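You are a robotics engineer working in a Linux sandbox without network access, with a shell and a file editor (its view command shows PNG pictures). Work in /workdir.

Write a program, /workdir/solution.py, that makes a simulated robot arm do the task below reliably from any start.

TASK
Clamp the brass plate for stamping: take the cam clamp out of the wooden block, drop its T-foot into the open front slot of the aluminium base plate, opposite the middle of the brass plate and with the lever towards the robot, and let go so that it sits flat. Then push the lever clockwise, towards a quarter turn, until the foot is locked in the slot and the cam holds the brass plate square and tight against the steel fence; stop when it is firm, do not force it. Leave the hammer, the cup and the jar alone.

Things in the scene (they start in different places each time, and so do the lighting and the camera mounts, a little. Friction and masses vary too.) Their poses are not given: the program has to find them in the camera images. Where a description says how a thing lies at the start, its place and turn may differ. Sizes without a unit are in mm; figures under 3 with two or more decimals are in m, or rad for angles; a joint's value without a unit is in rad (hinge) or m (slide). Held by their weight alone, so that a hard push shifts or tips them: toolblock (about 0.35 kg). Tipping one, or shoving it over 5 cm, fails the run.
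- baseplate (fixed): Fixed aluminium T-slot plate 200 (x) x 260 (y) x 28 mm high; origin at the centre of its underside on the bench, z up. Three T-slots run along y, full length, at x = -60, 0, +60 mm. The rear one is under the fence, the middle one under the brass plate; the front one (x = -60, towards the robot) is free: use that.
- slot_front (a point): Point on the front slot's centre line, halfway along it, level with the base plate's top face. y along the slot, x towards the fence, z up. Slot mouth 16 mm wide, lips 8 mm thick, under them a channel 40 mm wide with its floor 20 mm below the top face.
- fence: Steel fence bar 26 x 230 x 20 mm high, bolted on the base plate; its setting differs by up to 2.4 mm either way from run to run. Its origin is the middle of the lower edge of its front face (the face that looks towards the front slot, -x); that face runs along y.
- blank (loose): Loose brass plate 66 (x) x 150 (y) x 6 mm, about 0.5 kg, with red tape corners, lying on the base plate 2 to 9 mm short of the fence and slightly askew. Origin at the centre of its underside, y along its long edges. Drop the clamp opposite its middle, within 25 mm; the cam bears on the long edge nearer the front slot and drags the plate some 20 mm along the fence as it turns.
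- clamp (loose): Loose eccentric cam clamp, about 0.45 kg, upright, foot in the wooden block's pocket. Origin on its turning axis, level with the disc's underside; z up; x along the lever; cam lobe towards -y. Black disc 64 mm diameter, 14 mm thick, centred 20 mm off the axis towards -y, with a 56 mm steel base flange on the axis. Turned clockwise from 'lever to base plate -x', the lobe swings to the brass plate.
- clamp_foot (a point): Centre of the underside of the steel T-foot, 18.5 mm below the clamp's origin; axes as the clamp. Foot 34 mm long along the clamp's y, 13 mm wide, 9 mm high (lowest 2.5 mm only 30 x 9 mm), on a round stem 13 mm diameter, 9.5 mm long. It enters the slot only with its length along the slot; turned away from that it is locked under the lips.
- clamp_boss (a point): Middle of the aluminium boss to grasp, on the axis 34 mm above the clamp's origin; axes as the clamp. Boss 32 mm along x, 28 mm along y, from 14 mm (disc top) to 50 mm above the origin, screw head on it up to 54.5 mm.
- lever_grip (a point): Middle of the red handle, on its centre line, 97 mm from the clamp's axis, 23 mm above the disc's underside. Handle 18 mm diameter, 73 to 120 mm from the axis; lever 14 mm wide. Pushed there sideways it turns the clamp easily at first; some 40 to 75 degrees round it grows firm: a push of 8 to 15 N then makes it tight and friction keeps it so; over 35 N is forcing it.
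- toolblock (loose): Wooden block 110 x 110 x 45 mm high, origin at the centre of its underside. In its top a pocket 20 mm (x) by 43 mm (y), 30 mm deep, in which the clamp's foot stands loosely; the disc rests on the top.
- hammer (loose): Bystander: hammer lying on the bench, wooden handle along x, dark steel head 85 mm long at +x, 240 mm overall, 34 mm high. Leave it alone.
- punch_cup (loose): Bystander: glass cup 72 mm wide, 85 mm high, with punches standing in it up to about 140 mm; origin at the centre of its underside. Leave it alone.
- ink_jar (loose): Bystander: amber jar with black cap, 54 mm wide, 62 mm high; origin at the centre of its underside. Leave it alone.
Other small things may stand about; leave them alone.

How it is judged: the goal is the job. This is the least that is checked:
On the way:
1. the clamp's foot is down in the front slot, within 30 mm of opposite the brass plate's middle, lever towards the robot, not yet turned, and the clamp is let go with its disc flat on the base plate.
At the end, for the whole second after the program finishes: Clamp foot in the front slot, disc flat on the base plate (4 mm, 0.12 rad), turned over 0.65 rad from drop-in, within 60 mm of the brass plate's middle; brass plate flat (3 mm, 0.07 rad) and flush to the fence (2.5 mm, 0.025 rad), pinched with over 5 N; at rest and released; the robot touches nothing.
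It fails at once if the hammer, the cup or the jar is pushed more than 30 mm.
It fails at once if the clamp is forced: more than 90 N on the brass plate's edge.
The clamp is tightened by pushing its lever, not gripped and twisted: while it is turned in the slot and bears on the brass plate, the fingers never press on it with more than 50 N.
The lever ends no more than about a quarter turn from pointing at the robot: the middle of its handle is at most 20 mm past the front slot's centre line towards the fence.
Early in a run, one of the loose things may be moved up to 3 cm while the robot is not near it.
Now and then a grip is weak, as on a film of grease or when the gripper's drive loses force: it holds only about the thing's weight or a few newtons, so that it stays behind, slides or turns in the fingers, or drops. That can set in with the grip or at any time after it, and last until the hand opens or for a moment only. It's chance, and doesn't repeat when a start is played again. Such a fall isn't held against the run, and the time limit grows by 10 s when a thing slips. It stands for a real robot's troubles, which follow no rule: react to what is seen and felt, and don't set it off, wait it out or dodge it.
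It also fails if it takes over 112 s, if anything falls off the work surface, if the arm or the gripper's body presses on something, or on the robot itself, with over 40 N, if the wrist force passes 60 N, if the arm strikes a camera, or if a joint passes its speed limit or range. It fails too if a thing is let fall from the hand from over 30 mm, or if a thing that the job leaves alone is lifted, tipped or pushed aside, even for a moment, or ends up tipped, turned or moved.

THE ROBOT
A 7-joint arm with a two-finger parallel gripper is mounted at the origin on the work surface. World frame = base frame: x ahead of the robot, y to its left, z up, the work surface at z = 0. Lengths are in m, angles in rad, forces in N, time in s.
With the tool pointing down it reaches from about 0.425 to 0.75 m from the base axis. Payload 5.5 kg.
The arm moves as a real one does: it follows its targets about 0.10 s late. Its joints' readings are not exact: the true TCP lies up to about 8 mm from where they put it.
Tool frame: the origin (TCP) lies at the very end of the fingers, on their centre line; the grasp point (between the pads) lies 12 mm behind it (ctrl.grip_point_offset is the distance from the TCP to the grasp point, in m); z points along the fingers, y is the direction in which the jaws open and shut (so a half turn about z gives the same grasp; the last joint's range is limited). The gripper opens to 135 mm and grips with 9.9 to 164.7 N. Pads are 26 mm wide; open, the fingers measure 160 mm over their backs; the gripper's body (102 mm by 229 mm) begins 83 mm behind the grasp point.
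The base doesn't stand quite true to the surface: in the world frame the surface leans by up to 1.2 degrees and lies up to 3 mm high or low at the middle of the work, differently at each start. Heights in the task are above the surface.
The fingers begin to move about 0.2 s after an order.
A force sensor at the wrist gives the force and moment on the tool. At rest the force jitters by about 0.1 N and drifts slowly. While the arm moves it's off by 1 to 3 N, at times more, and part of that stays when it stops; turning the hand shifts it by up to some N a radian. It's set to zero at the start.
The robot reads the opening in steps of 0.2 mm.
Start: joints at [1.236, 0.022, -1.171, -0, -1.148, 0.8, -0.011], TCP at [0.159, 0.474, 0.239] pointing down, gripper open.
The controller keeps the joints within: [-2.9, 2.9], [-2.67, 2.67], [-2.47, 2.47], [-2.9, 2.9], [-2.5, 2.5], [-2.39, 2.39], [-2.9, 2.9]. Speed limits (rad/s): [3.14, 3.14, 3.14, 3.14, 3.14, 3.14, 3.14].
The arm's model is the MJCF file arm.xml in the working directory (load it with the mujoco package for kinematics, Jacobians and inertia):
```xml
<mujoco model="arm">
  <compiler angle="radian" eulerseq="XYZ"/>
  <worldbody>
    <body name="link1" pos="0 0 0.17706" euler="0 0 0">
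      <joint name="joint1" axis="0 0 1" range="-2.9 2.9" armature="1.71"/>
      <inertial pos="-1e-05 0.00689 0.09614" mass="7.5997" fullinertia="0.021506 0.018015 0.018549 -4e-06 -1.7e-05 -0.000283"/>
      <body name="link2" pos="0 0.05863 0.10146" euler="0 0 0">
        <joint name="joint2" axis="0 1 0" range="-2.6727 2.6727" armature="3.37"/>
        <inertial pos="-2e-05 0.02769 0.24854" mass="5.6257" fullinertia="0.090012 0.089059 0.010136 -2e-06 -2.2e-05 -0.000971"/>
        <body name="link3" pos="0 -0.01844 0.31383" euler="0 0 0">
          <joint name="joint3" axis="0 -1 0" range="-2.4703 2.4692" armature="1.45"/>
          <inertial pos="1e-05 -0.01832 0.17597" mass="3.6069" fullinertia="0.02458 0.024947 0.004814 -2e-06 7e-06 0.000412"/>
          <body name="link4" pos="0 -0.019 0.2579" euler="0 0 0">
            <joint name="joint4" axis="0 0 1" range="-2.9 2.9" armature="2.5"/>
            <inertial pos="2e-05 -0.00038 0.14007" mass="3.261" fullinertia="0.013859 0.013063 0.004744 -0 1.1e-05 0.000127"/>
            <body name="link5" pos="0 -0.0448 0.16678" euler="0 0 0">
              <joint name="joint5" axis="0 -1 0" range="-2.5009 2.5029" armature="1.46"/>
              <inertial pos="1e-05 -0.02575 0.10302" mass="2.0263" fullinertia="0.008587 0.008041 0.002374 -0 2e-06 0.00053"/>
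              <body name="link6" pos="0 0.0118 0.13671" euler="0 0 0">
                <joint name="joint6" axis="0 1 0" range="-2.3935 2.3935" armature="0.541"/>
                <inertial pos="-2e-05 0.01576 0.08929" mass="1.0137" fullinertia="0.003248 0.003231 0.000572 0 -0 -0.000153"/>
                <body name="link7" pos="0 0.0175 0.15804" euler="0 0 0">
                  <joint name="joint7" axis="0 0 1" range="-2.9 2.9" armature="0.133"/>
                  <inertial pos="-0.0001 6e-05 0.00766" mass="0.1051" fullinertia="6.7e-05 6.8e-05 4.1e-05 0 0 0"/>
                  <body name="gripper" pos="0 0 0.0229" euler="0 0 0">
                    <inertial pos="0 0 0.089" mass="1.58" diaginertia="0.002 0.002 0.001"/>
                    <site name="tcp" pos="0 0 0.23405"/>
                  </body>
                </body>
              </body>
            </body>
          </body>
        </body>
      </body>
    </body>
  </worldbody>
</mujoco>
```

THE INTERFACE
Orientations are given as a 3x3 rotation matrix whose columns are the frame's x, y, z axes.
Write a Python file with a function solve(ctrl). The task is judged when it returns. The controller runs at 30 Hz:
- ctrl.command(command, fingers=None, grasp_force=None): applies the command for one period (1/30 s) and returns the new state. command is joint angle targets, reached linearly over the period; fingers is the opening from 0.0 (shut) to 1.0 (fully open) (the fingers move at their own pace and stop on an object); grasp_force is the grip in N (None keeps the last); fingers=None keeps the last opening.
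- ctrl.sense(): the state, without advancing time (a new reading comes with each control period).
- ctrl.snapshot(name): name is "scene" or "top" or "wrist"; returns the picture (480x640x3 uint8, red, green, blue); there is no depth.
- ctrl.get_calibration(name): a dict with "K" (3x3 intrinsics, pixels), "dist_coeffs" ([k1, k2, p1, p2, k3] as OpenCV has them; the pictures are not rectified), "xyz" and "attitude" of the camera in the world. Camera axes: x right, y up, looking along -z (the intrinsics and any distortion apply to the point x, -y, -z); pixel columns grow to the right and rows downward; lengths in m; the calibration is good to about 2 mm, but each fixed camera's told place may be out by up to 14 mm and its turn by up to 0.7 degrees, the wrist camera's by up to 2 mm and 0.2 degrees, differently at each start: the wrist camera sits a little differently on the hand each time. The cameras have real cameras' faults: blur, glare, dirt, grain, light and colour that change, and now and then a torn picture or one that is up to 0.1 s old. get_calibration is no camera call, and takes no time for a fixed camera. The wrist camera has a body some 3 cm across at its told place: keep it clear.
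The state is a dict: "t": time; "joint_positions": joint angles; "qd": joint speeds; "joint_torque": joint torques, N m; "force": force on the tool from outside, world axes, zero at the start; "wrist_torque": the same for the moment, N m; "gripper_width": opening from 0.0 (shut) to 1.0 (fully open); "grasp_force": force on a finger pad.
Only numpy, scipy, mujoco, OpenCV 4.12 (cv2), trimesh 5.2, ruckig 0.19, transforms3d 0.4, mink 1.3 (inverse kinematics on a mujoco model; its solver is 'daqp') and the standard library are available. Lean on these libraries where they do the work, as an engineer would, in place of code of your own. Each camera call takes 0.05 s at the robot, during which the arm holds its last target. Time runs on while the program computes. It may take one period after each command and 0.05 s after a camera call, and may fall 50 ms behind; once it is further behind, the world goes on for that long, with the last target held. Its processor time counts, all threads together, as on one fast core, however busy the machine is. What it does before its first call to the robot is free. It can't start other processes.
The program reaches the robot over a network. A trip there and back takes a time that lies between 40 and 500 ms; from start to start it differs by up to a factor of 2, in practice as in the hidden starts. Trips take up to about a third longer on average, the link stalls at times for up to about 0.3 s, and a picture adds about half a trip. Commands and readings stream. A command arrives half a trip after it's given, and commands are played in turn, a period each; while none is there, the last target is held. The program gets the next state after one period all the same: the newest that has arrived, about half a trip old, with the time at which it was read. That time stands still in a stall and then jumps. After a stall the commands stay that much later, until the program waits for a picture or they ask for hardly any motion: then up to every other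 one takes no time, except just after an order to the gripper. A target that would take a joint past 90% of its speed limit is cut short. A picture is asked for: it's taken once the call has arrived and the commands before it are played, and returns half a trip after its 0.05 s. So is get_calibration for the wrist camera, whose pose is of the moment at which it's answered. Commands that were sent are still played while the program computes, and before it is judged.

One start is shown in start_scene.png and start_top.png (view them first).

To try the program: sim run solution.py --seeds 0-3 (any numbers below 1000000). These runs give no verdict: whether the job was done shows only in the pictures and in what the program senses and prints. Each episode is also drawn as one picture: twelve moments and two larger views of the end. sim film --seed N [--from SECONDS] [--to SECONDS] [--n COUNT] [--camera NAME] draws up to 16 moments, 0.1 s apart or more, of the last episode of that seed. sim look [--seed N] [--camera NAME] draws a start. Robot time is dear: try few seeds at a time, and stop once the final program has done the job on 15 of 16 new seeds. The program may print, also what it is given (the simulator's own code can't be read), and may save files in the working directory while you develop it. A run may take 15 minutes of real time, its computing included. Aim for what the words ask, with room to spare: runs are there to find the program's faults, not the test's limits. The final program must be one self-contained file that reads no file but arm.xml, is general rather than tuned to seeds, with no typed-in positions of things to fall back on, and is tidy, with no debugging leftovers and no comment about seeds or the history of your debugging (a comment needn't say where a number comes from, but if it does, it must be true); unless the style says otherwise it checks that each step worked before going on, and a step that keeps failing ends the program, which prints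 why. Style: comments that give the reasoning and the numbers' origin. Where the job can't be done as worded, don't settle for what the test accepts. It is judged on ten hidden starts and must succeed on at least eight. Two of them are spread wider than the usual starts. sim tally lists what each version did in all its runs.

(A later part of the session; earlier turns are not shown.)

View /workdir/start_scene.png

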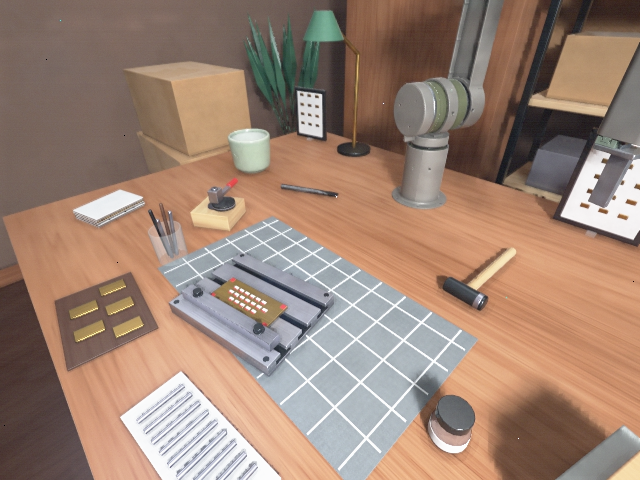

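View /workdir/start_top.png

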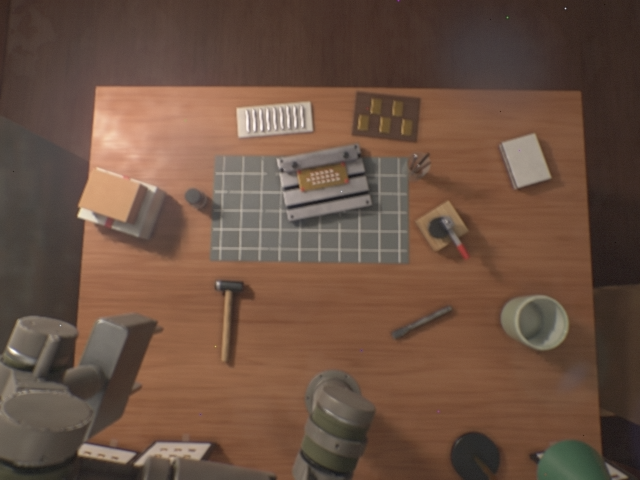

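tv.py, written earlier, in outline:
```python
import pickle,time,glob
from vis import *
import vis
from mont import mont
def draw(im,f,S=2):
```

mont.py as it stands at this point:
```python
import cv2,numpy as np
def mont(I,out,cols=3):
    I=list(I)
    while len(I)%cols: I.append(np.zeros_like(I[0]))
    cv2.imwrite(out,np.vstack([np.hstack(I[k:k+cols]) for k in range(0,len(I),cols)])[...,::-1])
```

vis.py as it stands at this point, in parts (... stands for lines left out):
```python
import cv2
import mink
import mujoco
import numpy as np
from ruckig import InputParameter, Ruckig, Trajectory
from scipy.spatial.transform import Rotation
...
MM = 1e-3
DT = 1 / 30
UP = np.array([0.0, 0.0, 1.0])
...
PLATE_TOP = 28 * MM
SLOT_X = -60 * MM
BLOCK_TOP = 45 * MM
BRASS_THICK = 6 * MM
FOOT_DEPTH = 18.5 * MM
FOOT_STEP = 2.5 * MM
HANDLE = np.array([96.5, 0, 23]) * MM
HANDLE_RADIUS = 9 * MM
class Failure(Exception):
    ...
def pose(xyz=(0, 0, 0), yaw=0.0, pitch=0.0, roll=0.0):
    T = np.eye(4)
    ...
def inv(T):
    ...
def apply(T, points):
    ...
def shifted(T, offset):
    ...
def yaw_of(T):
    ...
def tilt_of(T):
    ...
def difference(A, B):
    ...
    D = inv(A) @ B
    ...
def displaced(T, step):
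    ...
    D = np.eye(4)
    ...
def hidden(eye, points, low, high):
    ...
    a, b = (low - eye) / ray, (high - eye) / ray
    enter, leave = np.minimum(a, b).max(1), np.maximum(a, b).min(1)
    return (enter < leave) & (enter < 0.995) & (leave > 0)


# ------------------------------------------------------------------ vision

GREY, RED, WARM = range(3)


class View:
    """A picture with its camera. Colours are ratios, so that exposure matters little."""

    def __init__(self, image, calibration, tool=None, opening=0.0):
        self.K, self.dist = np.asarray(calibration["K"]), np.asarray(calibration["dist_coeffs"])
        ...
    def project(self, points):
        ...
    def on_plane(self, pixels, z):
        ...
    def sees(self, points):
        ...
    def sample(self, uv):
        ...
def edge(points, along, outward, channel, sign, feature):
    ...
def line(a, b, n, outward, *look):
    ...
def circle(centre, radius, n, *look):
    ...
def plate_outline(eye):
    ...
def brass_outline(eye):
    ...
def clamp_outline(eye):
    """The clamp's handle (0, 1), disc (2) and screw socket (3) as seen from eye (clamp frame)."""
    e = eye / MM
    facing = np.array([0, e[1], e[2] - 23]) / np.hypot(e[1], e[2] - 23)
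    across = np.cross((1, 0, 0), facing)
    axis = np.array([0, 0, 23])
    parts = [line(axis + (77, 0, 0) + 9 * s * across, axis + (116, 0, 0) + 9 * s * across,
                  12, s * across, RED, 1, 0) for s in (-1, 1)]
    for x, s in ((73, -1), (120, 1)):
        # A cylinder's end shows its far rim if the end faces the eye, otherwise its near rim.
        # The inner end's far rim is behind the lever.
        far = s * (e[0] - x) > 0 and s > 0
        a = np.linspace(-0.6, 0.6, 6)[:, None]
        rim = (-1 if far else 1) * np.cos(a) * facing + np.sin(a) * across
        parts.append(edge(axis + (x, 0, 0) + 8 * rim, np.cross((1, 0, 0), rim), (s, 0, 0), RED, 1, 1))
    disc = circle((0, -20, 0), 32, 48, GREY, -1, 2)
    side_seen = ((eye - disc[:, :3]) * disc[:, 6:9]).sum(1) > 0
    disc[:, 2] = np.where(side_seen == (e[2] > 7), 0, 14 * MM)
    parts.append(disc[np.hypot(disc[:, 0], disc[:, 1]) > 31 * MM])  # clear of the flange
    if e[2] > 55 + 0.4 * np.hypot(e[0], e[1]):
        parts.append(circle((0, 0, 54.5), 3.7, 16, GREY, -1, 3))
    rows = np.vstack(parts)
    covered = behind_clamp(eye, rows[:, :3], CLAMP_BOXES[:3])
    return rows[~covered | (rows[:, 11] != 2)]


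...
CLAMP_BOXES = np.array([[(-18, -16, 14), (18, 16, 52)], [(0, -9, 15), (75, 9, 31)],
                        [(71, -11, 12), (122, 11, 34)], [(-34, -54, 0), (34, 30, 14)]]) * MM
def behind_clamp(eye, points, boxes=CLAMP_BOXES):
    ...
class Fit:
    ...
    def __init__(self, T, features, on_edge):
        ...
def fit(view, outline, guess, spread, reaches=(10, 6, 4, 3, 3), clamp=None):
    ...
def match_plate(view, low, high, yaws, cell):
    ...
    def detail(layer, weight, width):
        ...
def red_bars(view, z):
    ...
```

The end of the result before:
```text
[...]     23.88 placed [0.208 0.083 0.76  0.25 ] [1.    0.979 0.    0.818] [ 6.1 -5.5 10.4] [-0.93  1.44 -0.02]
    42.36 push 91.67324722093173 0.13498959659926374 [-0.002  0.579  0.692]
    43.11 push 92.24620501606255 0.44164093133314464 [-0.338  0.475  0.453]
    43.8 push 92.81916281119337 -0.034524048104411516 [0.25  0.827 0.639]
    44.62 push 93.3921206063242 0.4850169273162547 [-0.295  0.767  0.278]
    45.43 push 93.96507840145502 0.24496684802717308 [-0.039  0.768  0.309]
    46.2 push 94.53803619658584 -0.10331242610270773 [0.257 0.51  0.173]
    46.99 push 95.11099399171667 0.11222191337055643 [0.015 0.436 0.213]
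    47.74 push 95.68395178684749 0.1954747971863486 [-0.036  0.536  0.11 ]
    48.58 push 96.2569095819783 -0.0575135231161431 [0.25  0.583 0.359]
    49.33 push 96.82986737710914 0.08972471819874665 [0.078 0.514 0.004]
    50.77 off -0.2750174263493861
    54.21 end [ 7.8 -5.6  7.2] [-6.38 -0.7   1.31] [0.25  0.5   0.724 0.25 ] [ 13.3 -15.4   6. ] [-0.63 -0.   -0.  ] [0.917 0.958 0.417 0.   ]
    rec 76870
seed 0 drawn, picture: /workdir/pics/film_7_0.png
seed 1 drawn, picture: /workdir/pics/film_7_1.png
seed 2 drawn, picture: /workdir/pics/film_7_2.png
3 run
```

```bash
cd /workdir; cat > ld.py <<'E'
from tv import *
m=mujoco.MjModel.from_xml_path('arm.xml'); cfg=mink.Configuration(m); FLIP=pose(roll=np.pi)
def fk(q):
    cfg.update(np.array(q)); return cfg.get_transform_frame_to_world('tcp','site').as_matrix()
def load(k):
    log,pics,cal=pickle.load(open(f'd/r{k}.pkl','rb')); c,s=cal['wrist']; C=np.eye(4); C[:3,:3]=c['attitude']; C[:3,3]=c['xyz']; M=inv(fk(s['joint_positions']))@C
    V=[]
    for n,im,s in pics:
        if n=='wrist': T=fk(s['joint_positions']); C=T@M; v=View(im,dict(c,attitude=C[:3,:3],xyz=C[:3,3]),T,s['gripper_width']*.135)
        else: v=View(im,cal[n][0])
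        v.im=im; v.t=s['t']; V.append(v)
    return log,V
E
cat > t3.py <<'E'
from ld import *
L=[]
for k in (31833,82615,76870):
    log,V=load(k)
    for v in V[4:8]:
        f=fit(v,clamp_outline,v.tool@FLIP@pose((0,0,-.0225)),[.004,.002,.004,.02,.05,.02]); print(desc(FLIP@inv(v.tool)@f.T),f.share,f.swell)
        im=cv2.resize(v.im,None,fx=2,fy=2,interpolation=cv2.INTER_CUBIC); draw(im,f); L.append(im[60:720,420:900])
mont(L,'m.png',4)
E
python t3.py
```

View /workdir/m.png

View /workdir/pics/film_7_1.png

```text
[ -0.023  -0.746 -22.739] [0.074 0.267 0.655] [0.958 0.5   0.6   0.875] [-1.268 -0.3   -0.023 -0.385]
[ -0.843  -0.474 -19.567] [-0.015  2.88   0.391] [0.958 0.5   0.812 0.938] [-0.9   -0.168 -0.144  0.024]
[ -1.072   0.868 -17.243] [-0.477  4.185  1.615] [1.    0.917 0.8   1.   ] [-1.027 -0.406 -0.345 -0.136]
[ -1.01    0.752 -17.689] [-0.43   3.903  1.525] [0.958 0.833 0.733 1.   ] [-1.02  -0.477 -0.329 -0.077]
[  0.167  -0.674 -22.463] [ 0.169 -0.112  0.309] [0.875 0.75  0.667 0.875] [-1.168 -0.573 -0.103  0.201]
[ -1.661   1.055 -23.201] [ 0.075  3.39  -0.164] [0.792 0.833 0.938 1.   ] [-0.896 -0.45  -0.022  0.218]
[ -1.469   1.18  -23.581] [0.06  3.094 0.027] [0.75  0.917 0.438 1.   ] [-1.01  -0.552  0.04   0.192]
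[ -1.732   1.366 -22.422] [-0.062  3.961  0.202] [0.75  0.75  0.375 1.   ] [-1.144 -0.444 -0.103  0.119]
[  0.414   0.18  -22.33 ] [0.003 1.187 0.347] [0.958 1.    0.75  1.   ] [-0.962 -0.672  0.115  0.212]
[  0.229   0.276 -22.082] [-0.177  1.49   0.601] [0.833 0.917 0.875 1.   ] [-0.792 -0.555 -0.037  0.269]
[ -0.569   0.555 -18.894] [-0.345  4.079  0.825] [0.833 0.833 0.875 1.   ] [-1.056 -0.207 -0.18   0.076]
[ -0.557   0.48  -19.13 ] [-0.313  3.934  0.764] [0.792 0.917 0.812 0.875] [-1.068 -0.263 -0.21   0.11 ]
```

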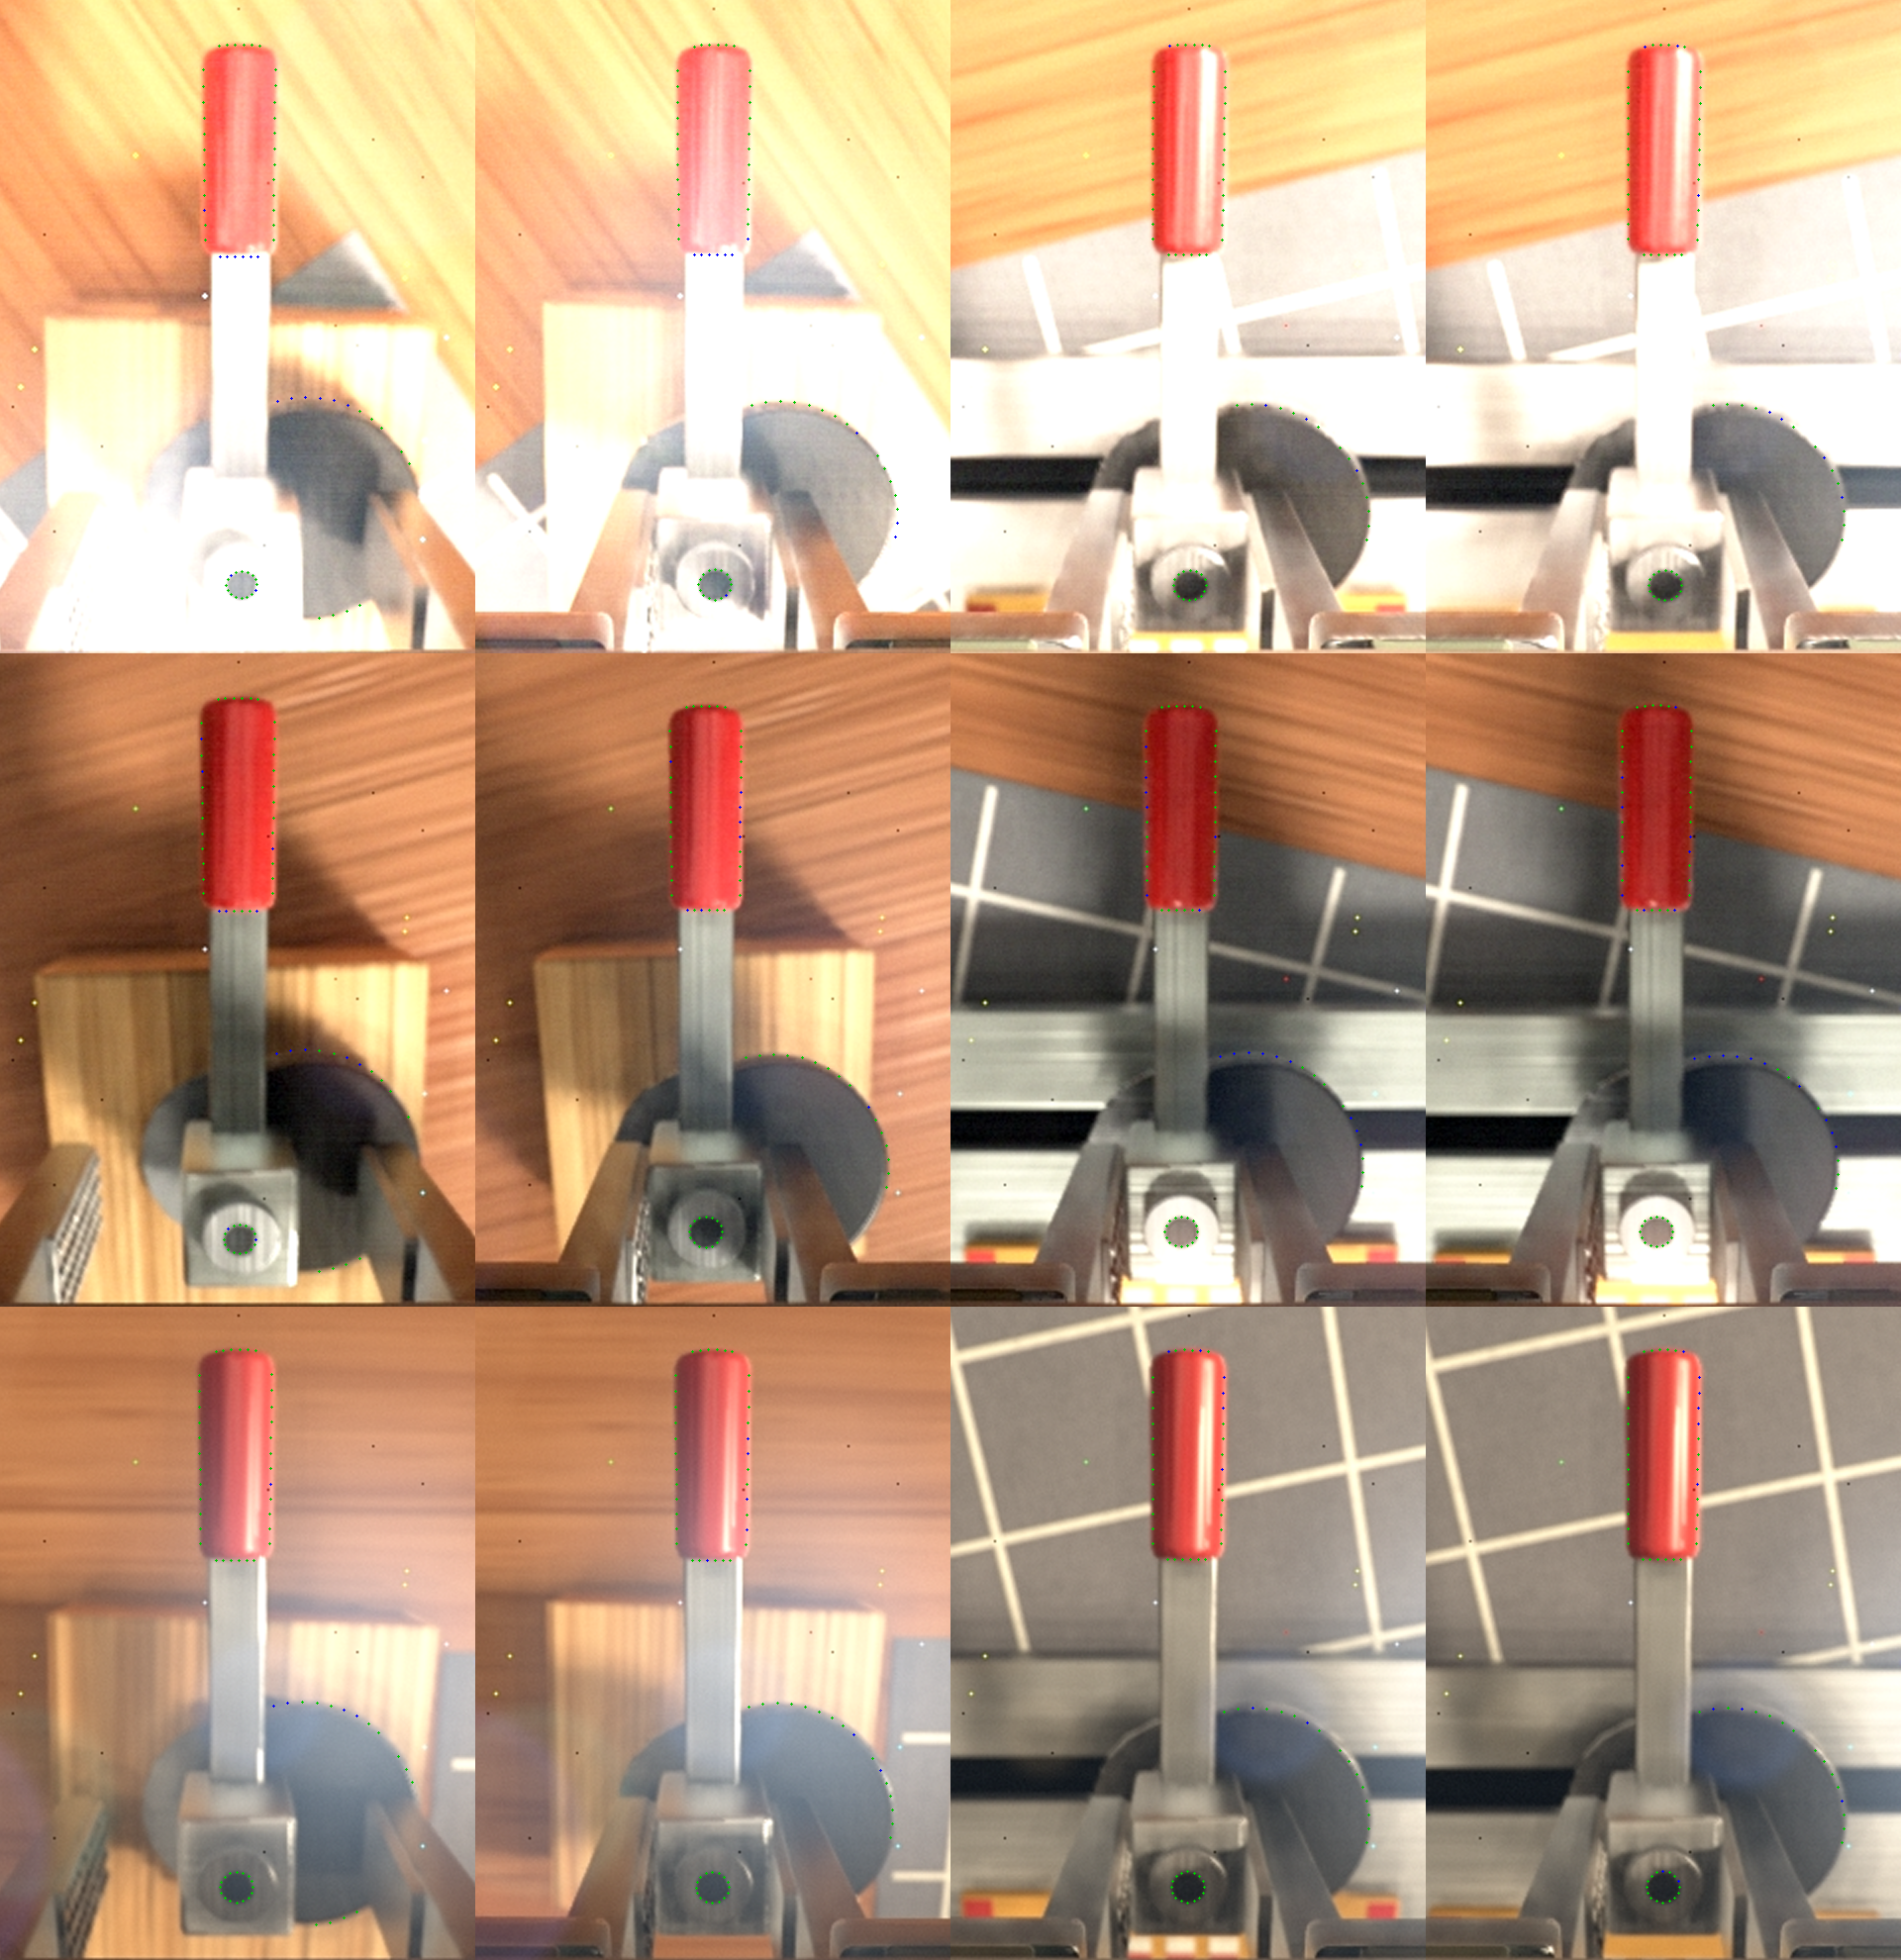

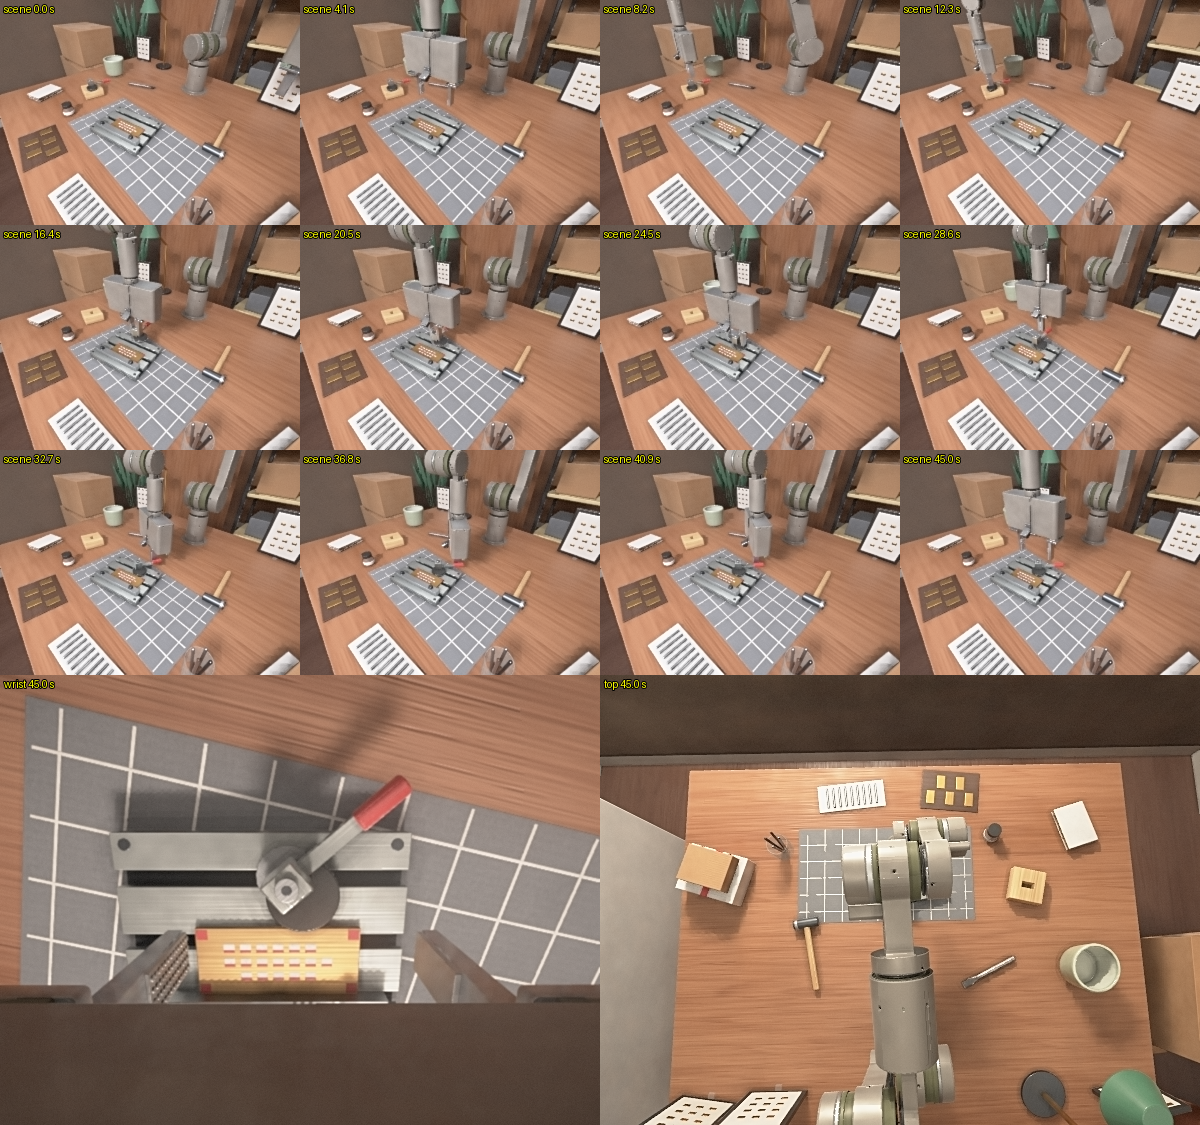

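```bash
cd /workdir; python - <<'E'
s=open('vis.py').read()
s=s.replace("""    disc = circle((0, -20, 0), 32, 48, GREY, -1, 2)
    side_seen = ((eye - disc[:, :3]) * disc[:, 6:9]).sum(1) > 0
    disc[:, 2] = np.where(side_seen == (e[2] > 7), 0, 14 * MM)
""","""    # The disc's side mirrors whatever is near it, so only its flat face is reliably dark.
    disc = circle((0, -20, 14 if e[2] > 7 else 0), PAR[0], 48, GREY, -1, 2)
""").replace("+ 9 * s * across","+ PAR[1] * s * across").replace("((73, -1), (120, 1))","((PAR[2], -1), (PAR[3], 1))").replace("GREY, RED, WARM = range(3)","GREY, RED, WARM = range(3)\nPAR=[31.5,8.6,73,120]")
open('vis.py','w').write(s)
E
cat > t3.py <<'E'
from ld import *
for par in ([32,9,73,120],[31.5,8.6,73,120],[31.5,8.6,73.3,119.7]):
  vis.PAR[:]=par; print(par)
  for k in (31833,82615,76870):
    log,V=load(k)
    for v in V[3:8]:
        z=-.068 if v is V[3] else -.0225
        f=fit(v,clamp_outline,v.tool@FLIP@pose((0,0,z)),[.004,.002,.004,.02,.1,.02]); print(desc(pose((0,0,-z))@FLIP@inv(v.tool)@f.T),f.share,f.swell)
    print()
  log,V=load(82615)
  for v in V[8:]:
    g=fit(v,plate_outline,pose((.5814,.0104,.0296),.225),[.004,.004,.004,.02,.02,.02])
    f=max([fit(v,clamp_outline,pose(c,a+s)@pose(-HANDLE),[.01,.01,.006,.02,.1,.1]) for c,a in red_bars(v,.051) for s in (0,np.pi)],key=lambda f:f.score)
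    print('placed',desc(inv(g.T)@f.T),f.share,f.swell)
E
python t3.py
```

```text
[32, 9, 73, 120]
[ 0.1   -0.636 -1.439] [ 0.163 -0.456  0.855] [0.875 0.667 0.714 1.   ] [-1.025 -0.795  0.287 -0.64 ]
[-0.049 -1.147 -0.537] [0.201 0.105 0.235] [1.    0.417 0.688 1.   ] [-1.275 -0.017  0.166 -0.425]
[ 0.625 -0.531 -2.505] [ 0.058 -1.603  0.454] [1.    0.417 0.647 0.938] [-1.105 -0.017  0.149  0.332]
[-0.915  0.774  4.488] [-0.448  3.63   1.502] [1.    0.75  0.688 0.938] [-1.044 -0.433 -0.268 -0.123]
[-0.992  0.709  4.636] [-0.42   3.846  1.473] [0.875 1.    0.5   0.875] [-0.977 -0.484 -0.263 -0.063]

[-0.155 -0.404 -1.324] [ 0.186 -0.355  0.451] [0.833 0.75  0.619 1.   ] [-0.942 -0.327  0.171  0.07 ]
[ 0.317 -0.724 -0.153] [ 0.178 -0.371  0.253] [0.917 0.667 0.812 1.   ] [-1.215 -0.62   0.162  0.159]
[-1.497  1.123 -1.192] [ 0.054  3.024 -0.056] [0.75  1.    0.5   0.938] [-0.868 -0.562  0.206  0.23 ]
[-1.34   1.077 -1.492] [ 0.099  2.775 -0.054] [0.75  0.917 0.625 1.   ] [-1.018 -0.602  0.169  0.21 ]
[-1.324  0.887 -1.514] [ 0.093  2.779 -0.229] [0.875 0.833 0.812 0.938] [-1.209 -0.627  0.108  0.172]

[ 0.01   0.086 -0.487] [0.083 1.323 0.349] [0.958 0.917 0.571 0.875] [-1.02  -0.44   0.027  0.057]
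[0.3   0.305 0.309] [-0.061  1.44   0.416] [0.917 0.917 0.375 0.875] [-0.919 -0.565 -0.065  0.12 ]
[-0.308  0.734  2.431] [-0.345  3.09   1.031] [0.833 0.917 0.375 1.   ] [-0.726 -0.304 -0.122  0.16 ]
[-0.064  0.008  1.669] [-0.148  2.637  0.319] [0.792 1.    0.312 0.938] [-1.08  -0.451  0.15   0.144]
[-0.619  0.562  3.433] [-0.382  4.123  0.825] [0.833 0.833 0.5   0.875] [-0.943 -0.235 -0.083  0.116]

placed [-60.857  16.79   -2.71 ] [-179.466   -0.784   -0.655] [0.667 1.    0.522 1.   ] [-0.611 -0.403  0.111  0.149]
placed [-61.798  23.428  -3.369] [129.778   0.034   0.344] [0.833 0.917 0.429 1.   ] [-0.085 -0.24   0.168  0.082]
[31.5, 8.6, 73, 120]
[ 0.025 -1.053 -0.689] [ 0.299 -0.055  0.375] [0.875 0.75  0.619 0.938] [-0.485 -0.856  0.329 -0.629]
[ 0.093 -1.321 -0.345] [0.254 0.165 0.013] [1.    0.417 0.667 0.812] [-0.591 -0.342  0.398 -0.354]
[ 0.69  -1.056 -2.605] [ 0.237 -1.745 -0.088] [1.    0.5   0.647 0.938] [-0.436 -0.1    0.317  0.342]
[-0.839  0.324  4.334] [-0.283  3.453  1.088] [0.958 1.    0.625 1.   ] [-0.354 -0.563 -0.133 -0.083]
[-0.848  0.176  4.233] [-0.226  3.431  0.956] [1.    1.    0.562 1.   ] [-0.375 -0.585 -0.104 -0.041]

[-0.169 -0.892 -1.004] [ 0.388 -0.215 -0.049] [0.958 0.917 0.476 1.   ] [-0.46  -0.384  0.415  0.059]
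[ 0.239 -0.919 -0.002] [ 0.222 -0.123  0.029] [0.917 0.75  0.6   0.875] [-0.541 -0.616  0.399  0.064]
[-1.386  0.693 -1.539] [ 0.236  2.763 -0.503] [0.917 1.    0.471 0.875] [-0.316 -0.596  0.344  0.207]
[-1.112  0.596 -2.169] [ 0.189  2.208 -0.512] [0.833 0.917 0.625 0.938] [-0.612 -0.688  0.355  0.225]
[-1.099  0.585 -1.911] [ 0.201  2.327 -0.556] [0.833 0.917 0.688 1.   ] [-0.56  -0.798  0.432  0.221]

[-0.081 -0.133 -0.029] [0.142 1.534 0.099] [0.917 0.917 0.429 1.   ] [-0.426 -0.447  0.016  0.042]
[0.181 0.001 0.835] [0.063 1.731 0.171] [0.958 0.917 0.267 1.   ] [-0.273 -0.539  0.045  0.183]
[-0.369  0.283  2.549] [-0.193  3.248  0.529] [1.    1.    0.438 0.875] [-0.118 -0.291 -0.015  0.092]
[-0.498  0.106  3.266] [-0.184  3.836  0.392] [0.833 0.917 0.438 1.   ] [-0.37  -0.292 -0.001  0.096]
[-0.425 -0.001  2.857] [-0.132  3.618  0.307] [0.792 0.917 0.312 0.875] [-0.399 -0.25   0.02   0.148]

placed [-60.923  17.096  -2.658] [-179.319   -0.841   -0.965] [0.708 1.    0.391 1.   ] [-0.023 -0.445  0.313  0.156]
placed [-61.386  23.461  -2.411] [129.943   0.469  -0.151] [0.75  0.917 0.5   1.   ] [ 0.228 -0.227  0.36   0.063]
[31.5, 8.6, 73.3, 119.7]
[ 0.084 -0.933 -0.294] [ 0.27  -0.019  0.55 ] [0.875 0.833 0.619 1.   ] [-0.504 -0.735  0.324 -0.682]
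[ 0.472 -1.158  0.552] [0.207 0.266 0.179] [1.    0.75  0.875 0.938] [-0.652 -0.818  0.331 -0.438]
[ 0.994 -0.731 -1.56 ] [ 0.144 -1.463  0.259] [0.917 0.417 0.765 1.   ] [-0.46  -0.508  0.298  0.322]
[-0.696  0.263  4.036] [-0.265  3.109  1.021] [0.917 0.833 0.625 1.   ] [-0.359 -0.213 -0.185 -0.066]
[-0.705  0.139  3.959] [-0.214  3.099  0.913] [1.    1.    0.562 1.   ] [-0.399 -0.245 -0.146 -0.022]

[-0.075 -0.738 -0.856] [ 0.339 -0.291  0.101] [1.    0.75  0.524 1.   ] [-0.492 -0.089  0.44   0.062]
[ 0.391 -1.038  0.124] [ 0.283 -0.336 -0.02 ] [0.917 0.917 0.733 0.875] [-0.578 -0.356  0.452  0.184]
[-1.09   0.647 -2.132] [ 0.246  2.05  -0.554] [0.958 0.833 0.529 1.   ] [-0.384 -0.32   0.364  0.291]
[-0.897  0.556 -2.245] [ 0.198  1.884 -0.579] [0.833 0.917 0.625 1.   ] [-0.652 -0.426  0.268  0.26 ]
[-0.925  0.443 -2.197] [ 0.232  1.978 -0.676] [0.833 0.833 0.688 0.938] [-0.642 -0.49   0.307  0.214]

[-0.089 -0.021  0.439] [0.106 1.697 0.197] [0.958 1.    0.429 1.   ] [-0.459 -0.155 -0.015  0.033]
[0.288 0.096 0.865] [0.037 1.583 0.263] [1.    1.    0.375 1.   ] [-0.311 -0.191  0.024  0.187]
[-0.031  0.183  1.71 ] [-0.14   2.364  0.484] [1.    0.917 0.438 1.   ] [-0.174  0.014 -0.016  0.204]
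[ 0.245 -0.401  1.061] [-0.002  1.916 -0.08 ] [0.958 1.    0.375 1.   ] [-0.438 -0.172  0.312  0.219]
[-0.128 -0.044  2.091] [-0.136  2.821  0.266] [0.917 1.    0.353 0.812] [-0.381  0.011  0.13   0.163]

placed [-61.057  17.424  -2.653] [-179.273   -1.01    -1.295] [0.708 0.75  0.522 1.   ] [-0.189 -0.205  0.222  0.158]
placed [-61.762  23.384  -2.428] [130.23    0.273   0.167] [0.792 0.833 0.536 1.   ] [-0.544 -0.128  0.419  0.065]
```

```bash
cd /workdir; cat > t4.py <<'E'
from ld import *
for k in (31833,82615,76870):
    log,V=load(k)
    print(k)
    for q,s in log:
        if 10.6<s['t']<13.4 and k==82615 or 10.8<s['t']<10.9 or 13.3<s['t']<13.5 or (k!=82615 and 19<s['t']<21):
            T=fk(s['joint_positions']); R=(T@FLIP)[:3,:3]
            print(round(s['t'],2),(T[2,3]*1e3).round(1),(fk(q)[2,3]*1e3).round(1),R.T@s['force'],R.T@s['wrist_torque'],round(s['grasp_force'],1),round(s['gripper_width']*135,1))
E
python t4.py | awk 'NR%2==1'; for s in $(seq 10 29); do sim look --seed $s --camera top; done >/dev/null; python -c "
import cv2,glob;from mont import *
mont([cv2.imread(f'pics/look_{i}.png')[90:350,150:540,::-1] for i in range(9,29)],'m.png',4)"
```

View /workdir/m.png

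```text
31833
10.86 69.2 69.2 [-0.185  0.443  0.118] [ 0.038 -0.01   0.004] 0.0 70.0
13.31 104.2 104.2 [-0.344  0.344 -4.338] [0.077 0.046 0.006] 45.0 27.8
13.4 104.2 104.2 [-0.268  0.242 -4.291] [0.077 0.064 0.016] 45.0 27.8
13.46 104.2 104.2 [-0.303  0.212 -4.341] [ 0.067  0.059 -0.003] 45.0 27.8
19.2 74.8 74.8 [-1.835  1.147 -4.203] [0.171 0.364 0.024] 45.0 27.8
19.27 74.8 74.8 [-1.751  1.103 -4.264] [0.161 0.365 0.023] 45.0 27.8
19.32 74.8 74.6 [-1.784  1.099 -4.297] [0.15  0.39  0.025] 45.0 27.8
19.38 74.8 74.1 [-1.691  1.092 -4.264] [0.163 0.371 0.025] 45.0 27.8
19.47 74.8 73.5 [-1.658  1.136 -4.234] [0.158 0.37  0.026] 45.0 27.8
19.52 74.8 73.0 [-1.886  1.18  -4.25 ] [0.162 0.366 0.018] 45.0 27.8
19.6 74.8 72.5 [-1.812  1.046 -4.199] [0.156 0.366 0.011] 45.0 27.8
19.68 74.8 71.9 [-1.787  1.164 -4.286] [0.158 0.358 0.008] 45.0 27.8
19.72 74.8 71.4 [-1.711  1.066 -4.11 ] [0.145 0.363 0.011] 45.0 27.8
19.78 74.8 70.9 [-1.889  0.951 -4.162] [0.169 0.356 0.023] 45.0 27.8
19.85 74.8 70.3 [-1.579  1.259 -4.581] [0.157 0.382 0.011] 45.0 27.8
19.9 74.8 69.8 [-1.465  1.138 -4.312] [0.132 0.376 0.019] 45.0 27.8
20.0 74.5 69.3 [-2.065  0.722 -4.211] [0.135 0.417 0.012] 45.0 27.8
20.05 74.2 68.7 [-1.554  0.995 -4.292] [0.167 0.347 0.012] 45.0 27.8
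20.13 74.0 68.2 [-1.611  0.855 -4.095] [0.136 0.354 0.017] 45.0 27.8
20.19 73.6 67.7 [-1.957  0.679 -3.616] [0.127 0.408 0.02 ] 45.0 27.8
20.23 73.1 67.1 [-1.274  0.937 -4.227] [0.152 0.381 0.017] 45.0 27.8
20.29 72.0 66.6 [-2.194  1.397 -3.7  ] [0.229 0.574 0.006] 45.0 27.8
20.4 70.4 66.1 [-1.469  1.18  -3.516] [0.163 0.366 0.001] 45.0 27.8
20.47 70.0 65.8 [0.011 1.025 8.297] [ 0.246 -0.258  0.001] 45.0 27.8
20.52 69.8 65.8 [ 0.759  1.088 14.1  ] [ 0.315 -0.575  0.004] 45.0 27.8
20.94 69.3 65.8 [ 3.063  4.25  34.7  ] [ 1.275 -1.464  0.032] 45.0 27.8
82615
10.7 69.2 69.1 [ 0.616 -0.038  0.201] [0.   0.01 0.01] 0.0 70.0
10.79 69.2 69.1 [0.578 0.01  0.17 ] [0.008 0.001 0.009] 0.0 70.0
10.86 69.2 69.1 [ 0.563 -0.075  0.151] [ 0.014  0.003 -0.006] 0.0 70.0
10.9 69.2 69.1 [ 0.561 -0.025  0.184] [0.005 0.007 0.009] 0.0 70.0
10.99 69.2 69.1 [ 0.471 -0.027  0.043] [0.006 0.006 0.004] 0.0 70.0
11.43 69.2 69.1 [-1.065  0.96   0.993] [0.381 0.351 0.05 ] 44.9 27.8
11.48 69.2 69.1 [0.103 0.51  0.486] [0.171 0.198 0.041] 44.9 27.8
11.57 69.2 69.1 [0.016 0.766 0.416] [0.288 0.161 0.029] 44.9 27.8
11.63 69.2 69.1 [1.246 0.712 2.09 ] [ 0.346 -0.136 -0.018] 45.0 27.8
11.71 69.2 69.2 [1.189 0.692 1.834] [ 0.327 -0.149 -0.03 ] 45.0 27.8
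11.77 69.2 69.8 [1.192 0.769 1.883] [ 0.327 -0.168 -0.042] 45.0 27.8
11.84 69.2 72.2 [1.227 0.878 1.906] [ 0.346 -0.143 -0.023] 45.0 27.8
11.91 69.2 76.6 [1.218 0.72  1.815] [ 0.352 -0.145 -0.021] 45.0 27.8
11.93 69.2 81.8 [1.233 0.771 1.871] [ 0.336 -0.138 -0.041] 45.0 27.8
12.04 69.2 87.2 [1.077 0.79  1.85 ] [ 0.329 -0.15  -0.017] 45.0 27.8
12.1 69.2 92.5 [1.243 0.738 1.771] [ 0.342 -0.165 -0.015] 45.0 27.8
12.17 69.2 97.7 [1.263 0.834 1.803] [ 0.347 -0.157 -0.027] 45.0 27.8
12.22 69.2 101.7 [1.148 0.733 1.835] [ 0.345 -0.145 -0.027] 45.0 27.8
12.3 69.7 103.7 [ 0.21   0.689 -4.628] [0.136 0.075 0.01 ] 45.0 27.8
12.37 73.0 104.1 [ 0.624  0.328 -4.805] [0.029 0.081 0.002] 45.0 27.8
12.42 76.6 104.1 [ 1.596  0.157 -3.151] [ 0.004 -0.009 -0.003] 45.0 27.8
12.51 84.0 104.1 [ 1.624 -0.139 -3.109] [0.043 0.025 0.012] 45.0 27.8
12.56 88.7 104.1 [ 0.781 -0.1   -3.038] [0.052 0.03  0.003] 45.0 27.8
12.61 93.3 104.1 [ 1.224 -0.335 -3.066] [0.03  0.026 0.006] 45.0 27.8
12.71 100.2 104.1 [ 1.125  0.402 -2.015] [ 0.047  0.055 -0.002] 45.0 27.8
13.32 104.1 104.1 [ 1.059 -0.058 -3.621] [0.041 0.052 0.033] 45.0 27.8
13.36 104.1 104.1 [ 0.986  0.041 -3.657] [ 0.035  0.045 -0.001] 45.0 27.8
13.45 104.1 104.1 [ 0.946  0.144 -3.676] [0.047 0.041 0.009] 45.0 27.8
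76870
13.43 99.0 99.0 [ 0.262  0.459 -5.253] [ 0.04   0.101 -0.001] 44.9 27.8
13.47 99.0 99.0 [ 0.341  0.377 -5.311] [0.03  0.1   0.027] 44.9 27.8
19.32 72.6 72.6 [ 0.059  0.012 -5.131] [ 0.09   0.299 -0.01 ] 44.9 27.8
19.39 72.6 72.6 [-0.16   0.16  -5.177] [0.117 0.311 0.002] 44.9 27.8
19.47 72.6 72.2 [ 0.117  0.306 -5.143] [ 0.143  0.271 -0.006] 44.9 27.8
19.54 72.6 71.6 [-0.199  0.14  -5.363] [ 0.11   0.339 -0.014] 44.9 27.8
19.61 72.7 71.1 [ 0.183  0.337 -5.356] [ 0.117  0.291 -0.007] 44.9 27.8
19.66 72.7 70.6 [ 0.055  0.301 -5.249] [0.115 0.327 0.011] 44.9 27.8
19.73 72.7 70.0 [ 0.107  0.416 -5.246] [ 0.11   0.319 -0.002] 44.9 27.8
19.8 72.7 69.5 [ 0.13   0.309 -5.16 ] [0.106 0.317 0.018] 44.9 27.8
19.88 72.7 69.0 [ 0.077  0.216 -5.191] [0.106 0.319 0.003] 44.9 27.8
19.94 72.7 68.4 [ 0.097  0.168 -5.265] [0.119 0.319 0.005] 44.9 27.8
19.98 72.7 67.9 [ 0.118  0.265 -5.254] [0.12  0.321 0.004] 44.9 27.8
20.07 72.0 67.4 [ 0.425  0.672 -5.298] [0.146 0.257 0.008] 44.9 27.8
20.13 71.8 66.8 [ 0.293  0.472 -5.528] [0.134 0.291 0.007] 44.9 27.8
20.19 71.7 66.3 [-0.025  0.4   -5.328] [ 0.115  0.339 -0.005] 44.9 27.8
20.27 71.5 65.8 [-0.306  0.265 -4.891] [0.093 0.369 0.004] 44.9 27.8
20.34 70.6 65.2 [ 0.726  0.987 -5.4  ] [0.132 0.158 0.001] 44.9 27.8
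20.41 69.6 64.7 [-0.231  0.559 -5.508] [ 0.121  0.341 -0.017] 44.9 27.8
20.48 68.7 64.2 [-0.33   0.368 -5.266] [ 0.119  0.33  -0.005] 44.9 27.8
20.54 67.6 63.6 [-0.403  0.172 -0.949] [0.051 0.383 0.006] 44.9 27.8
20.6 67.3 63.4 [1.623 0.349 6.388] [ 0.217 -0.348 -0.017] 44.9 27.8
20.68 67.2 63.4 [ 1.953  0.215 12.181] [ 0.205 -0.521 -0.007] 44.9 27.8
```

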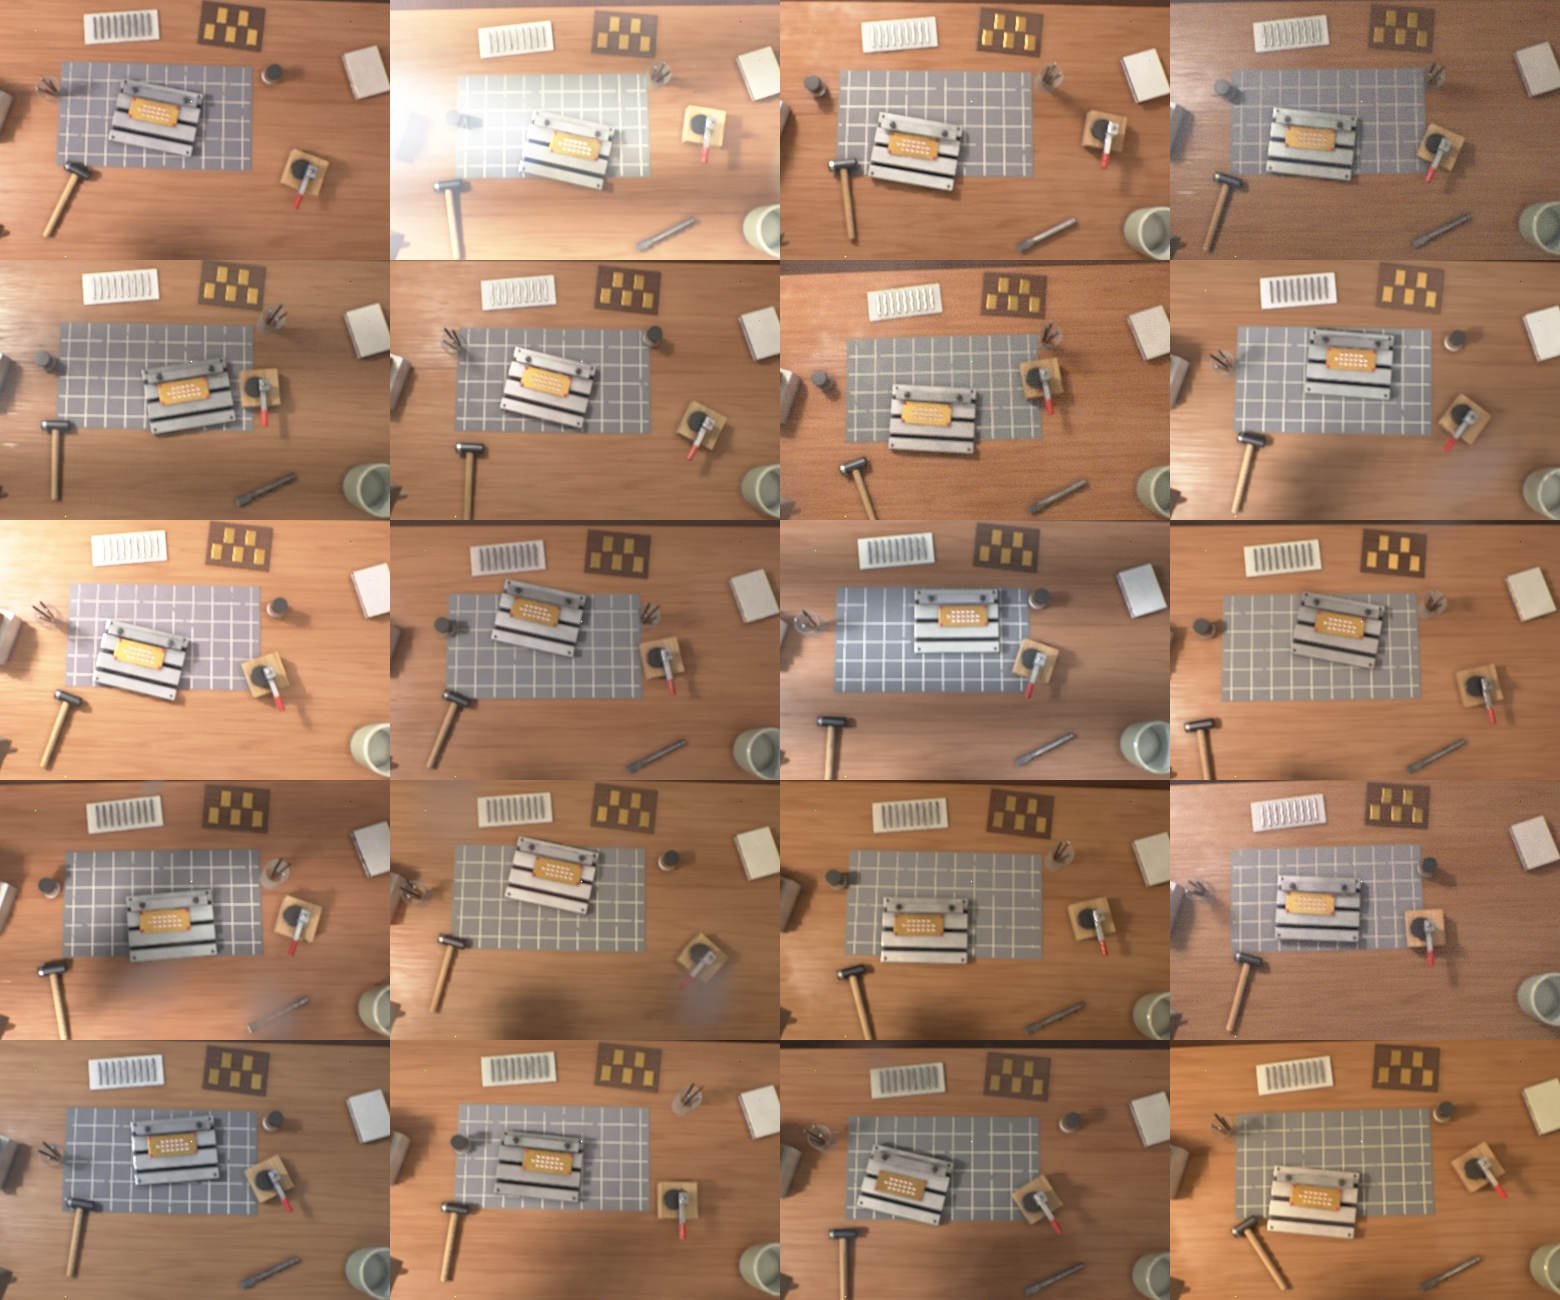

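```bash
cd /workdir; cat > drop.py <<'E'
import mujoco,numpy as np,collections
from scipy.spatial.transform import Rotation as R
for com in ("0.013 -0.008 0.016","0.009 -0.010 0.014","0.018 -0.006 0.018"):
  x=f'''<mujoco><option timestep="0.002"/><default><geom friction="0.6" solref="0.005 1"/></default><worldbody><geom type="plane" size="1 1 1"/><body><freejoint/><inertial pos="{com}" mass=".45" diaginertia="2e-4 5e-4 5.5e-4"/>
<geom type="cylinder" size=".032 .007" pos="0 -.02 .007"/><geom type="cylinder" size=".028 .002" pos="0 0 .002"/><geom type="box" size=".016 .014 .018" pos="0 0 .032"/><geom type="cylinder" size=".01 .00225" pos="0 0 .05225"/>
<geom type="box" size=".03 .007 .005" pos=".045 0 .023"/><geom type="cylinder" size=".009" fromto=".073 0 .023 .12 0 .023"/><geom type="box" size=".0065 .017 .00325" pos="0 0 -.01275"/><geom type="box" size=".0045 .015 .00125" pos="0 0 -.01725"/></body></worldbody></mujoco>'''
  m=mujoco.MjModel.from_xml_string(x); rng=np.random.default_rng(0); C=collections.Counter()
  for i in range(200):
    d=mujoco.MjData(m); d.qpos[2]=rng.uniform(.05,.085); d.qpos[3:]=R.from_euler('ZYX',[0,rng.uniform(0,.4),rng.normal()*.05]).as_quat(scalar_first=True); d.qvel[:]=[rng.normal()*.04,-rng.uniform(0,.25),0,0,rng.uniform(0,3),0]
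    mujoco.mj_step(m,d,1000); r=R.from_quat(d.qpos[3:],scalar_first=True); e=r.as_euler('ZYX',degrees=True); C[(round(e[1]),round(e[2]),round(d.qpos[2]*1e3))]+=1
  print(C.most_common(8))
E
python drop.py
```

```text
[((16, 0, 19), 112), ((17, 24, 23), 88)]
[((17, 24, 23), 137), ((16, 0, 19), 63)]
[((16, 0, 19), 159), ((17, 24, 23), 41)]
```

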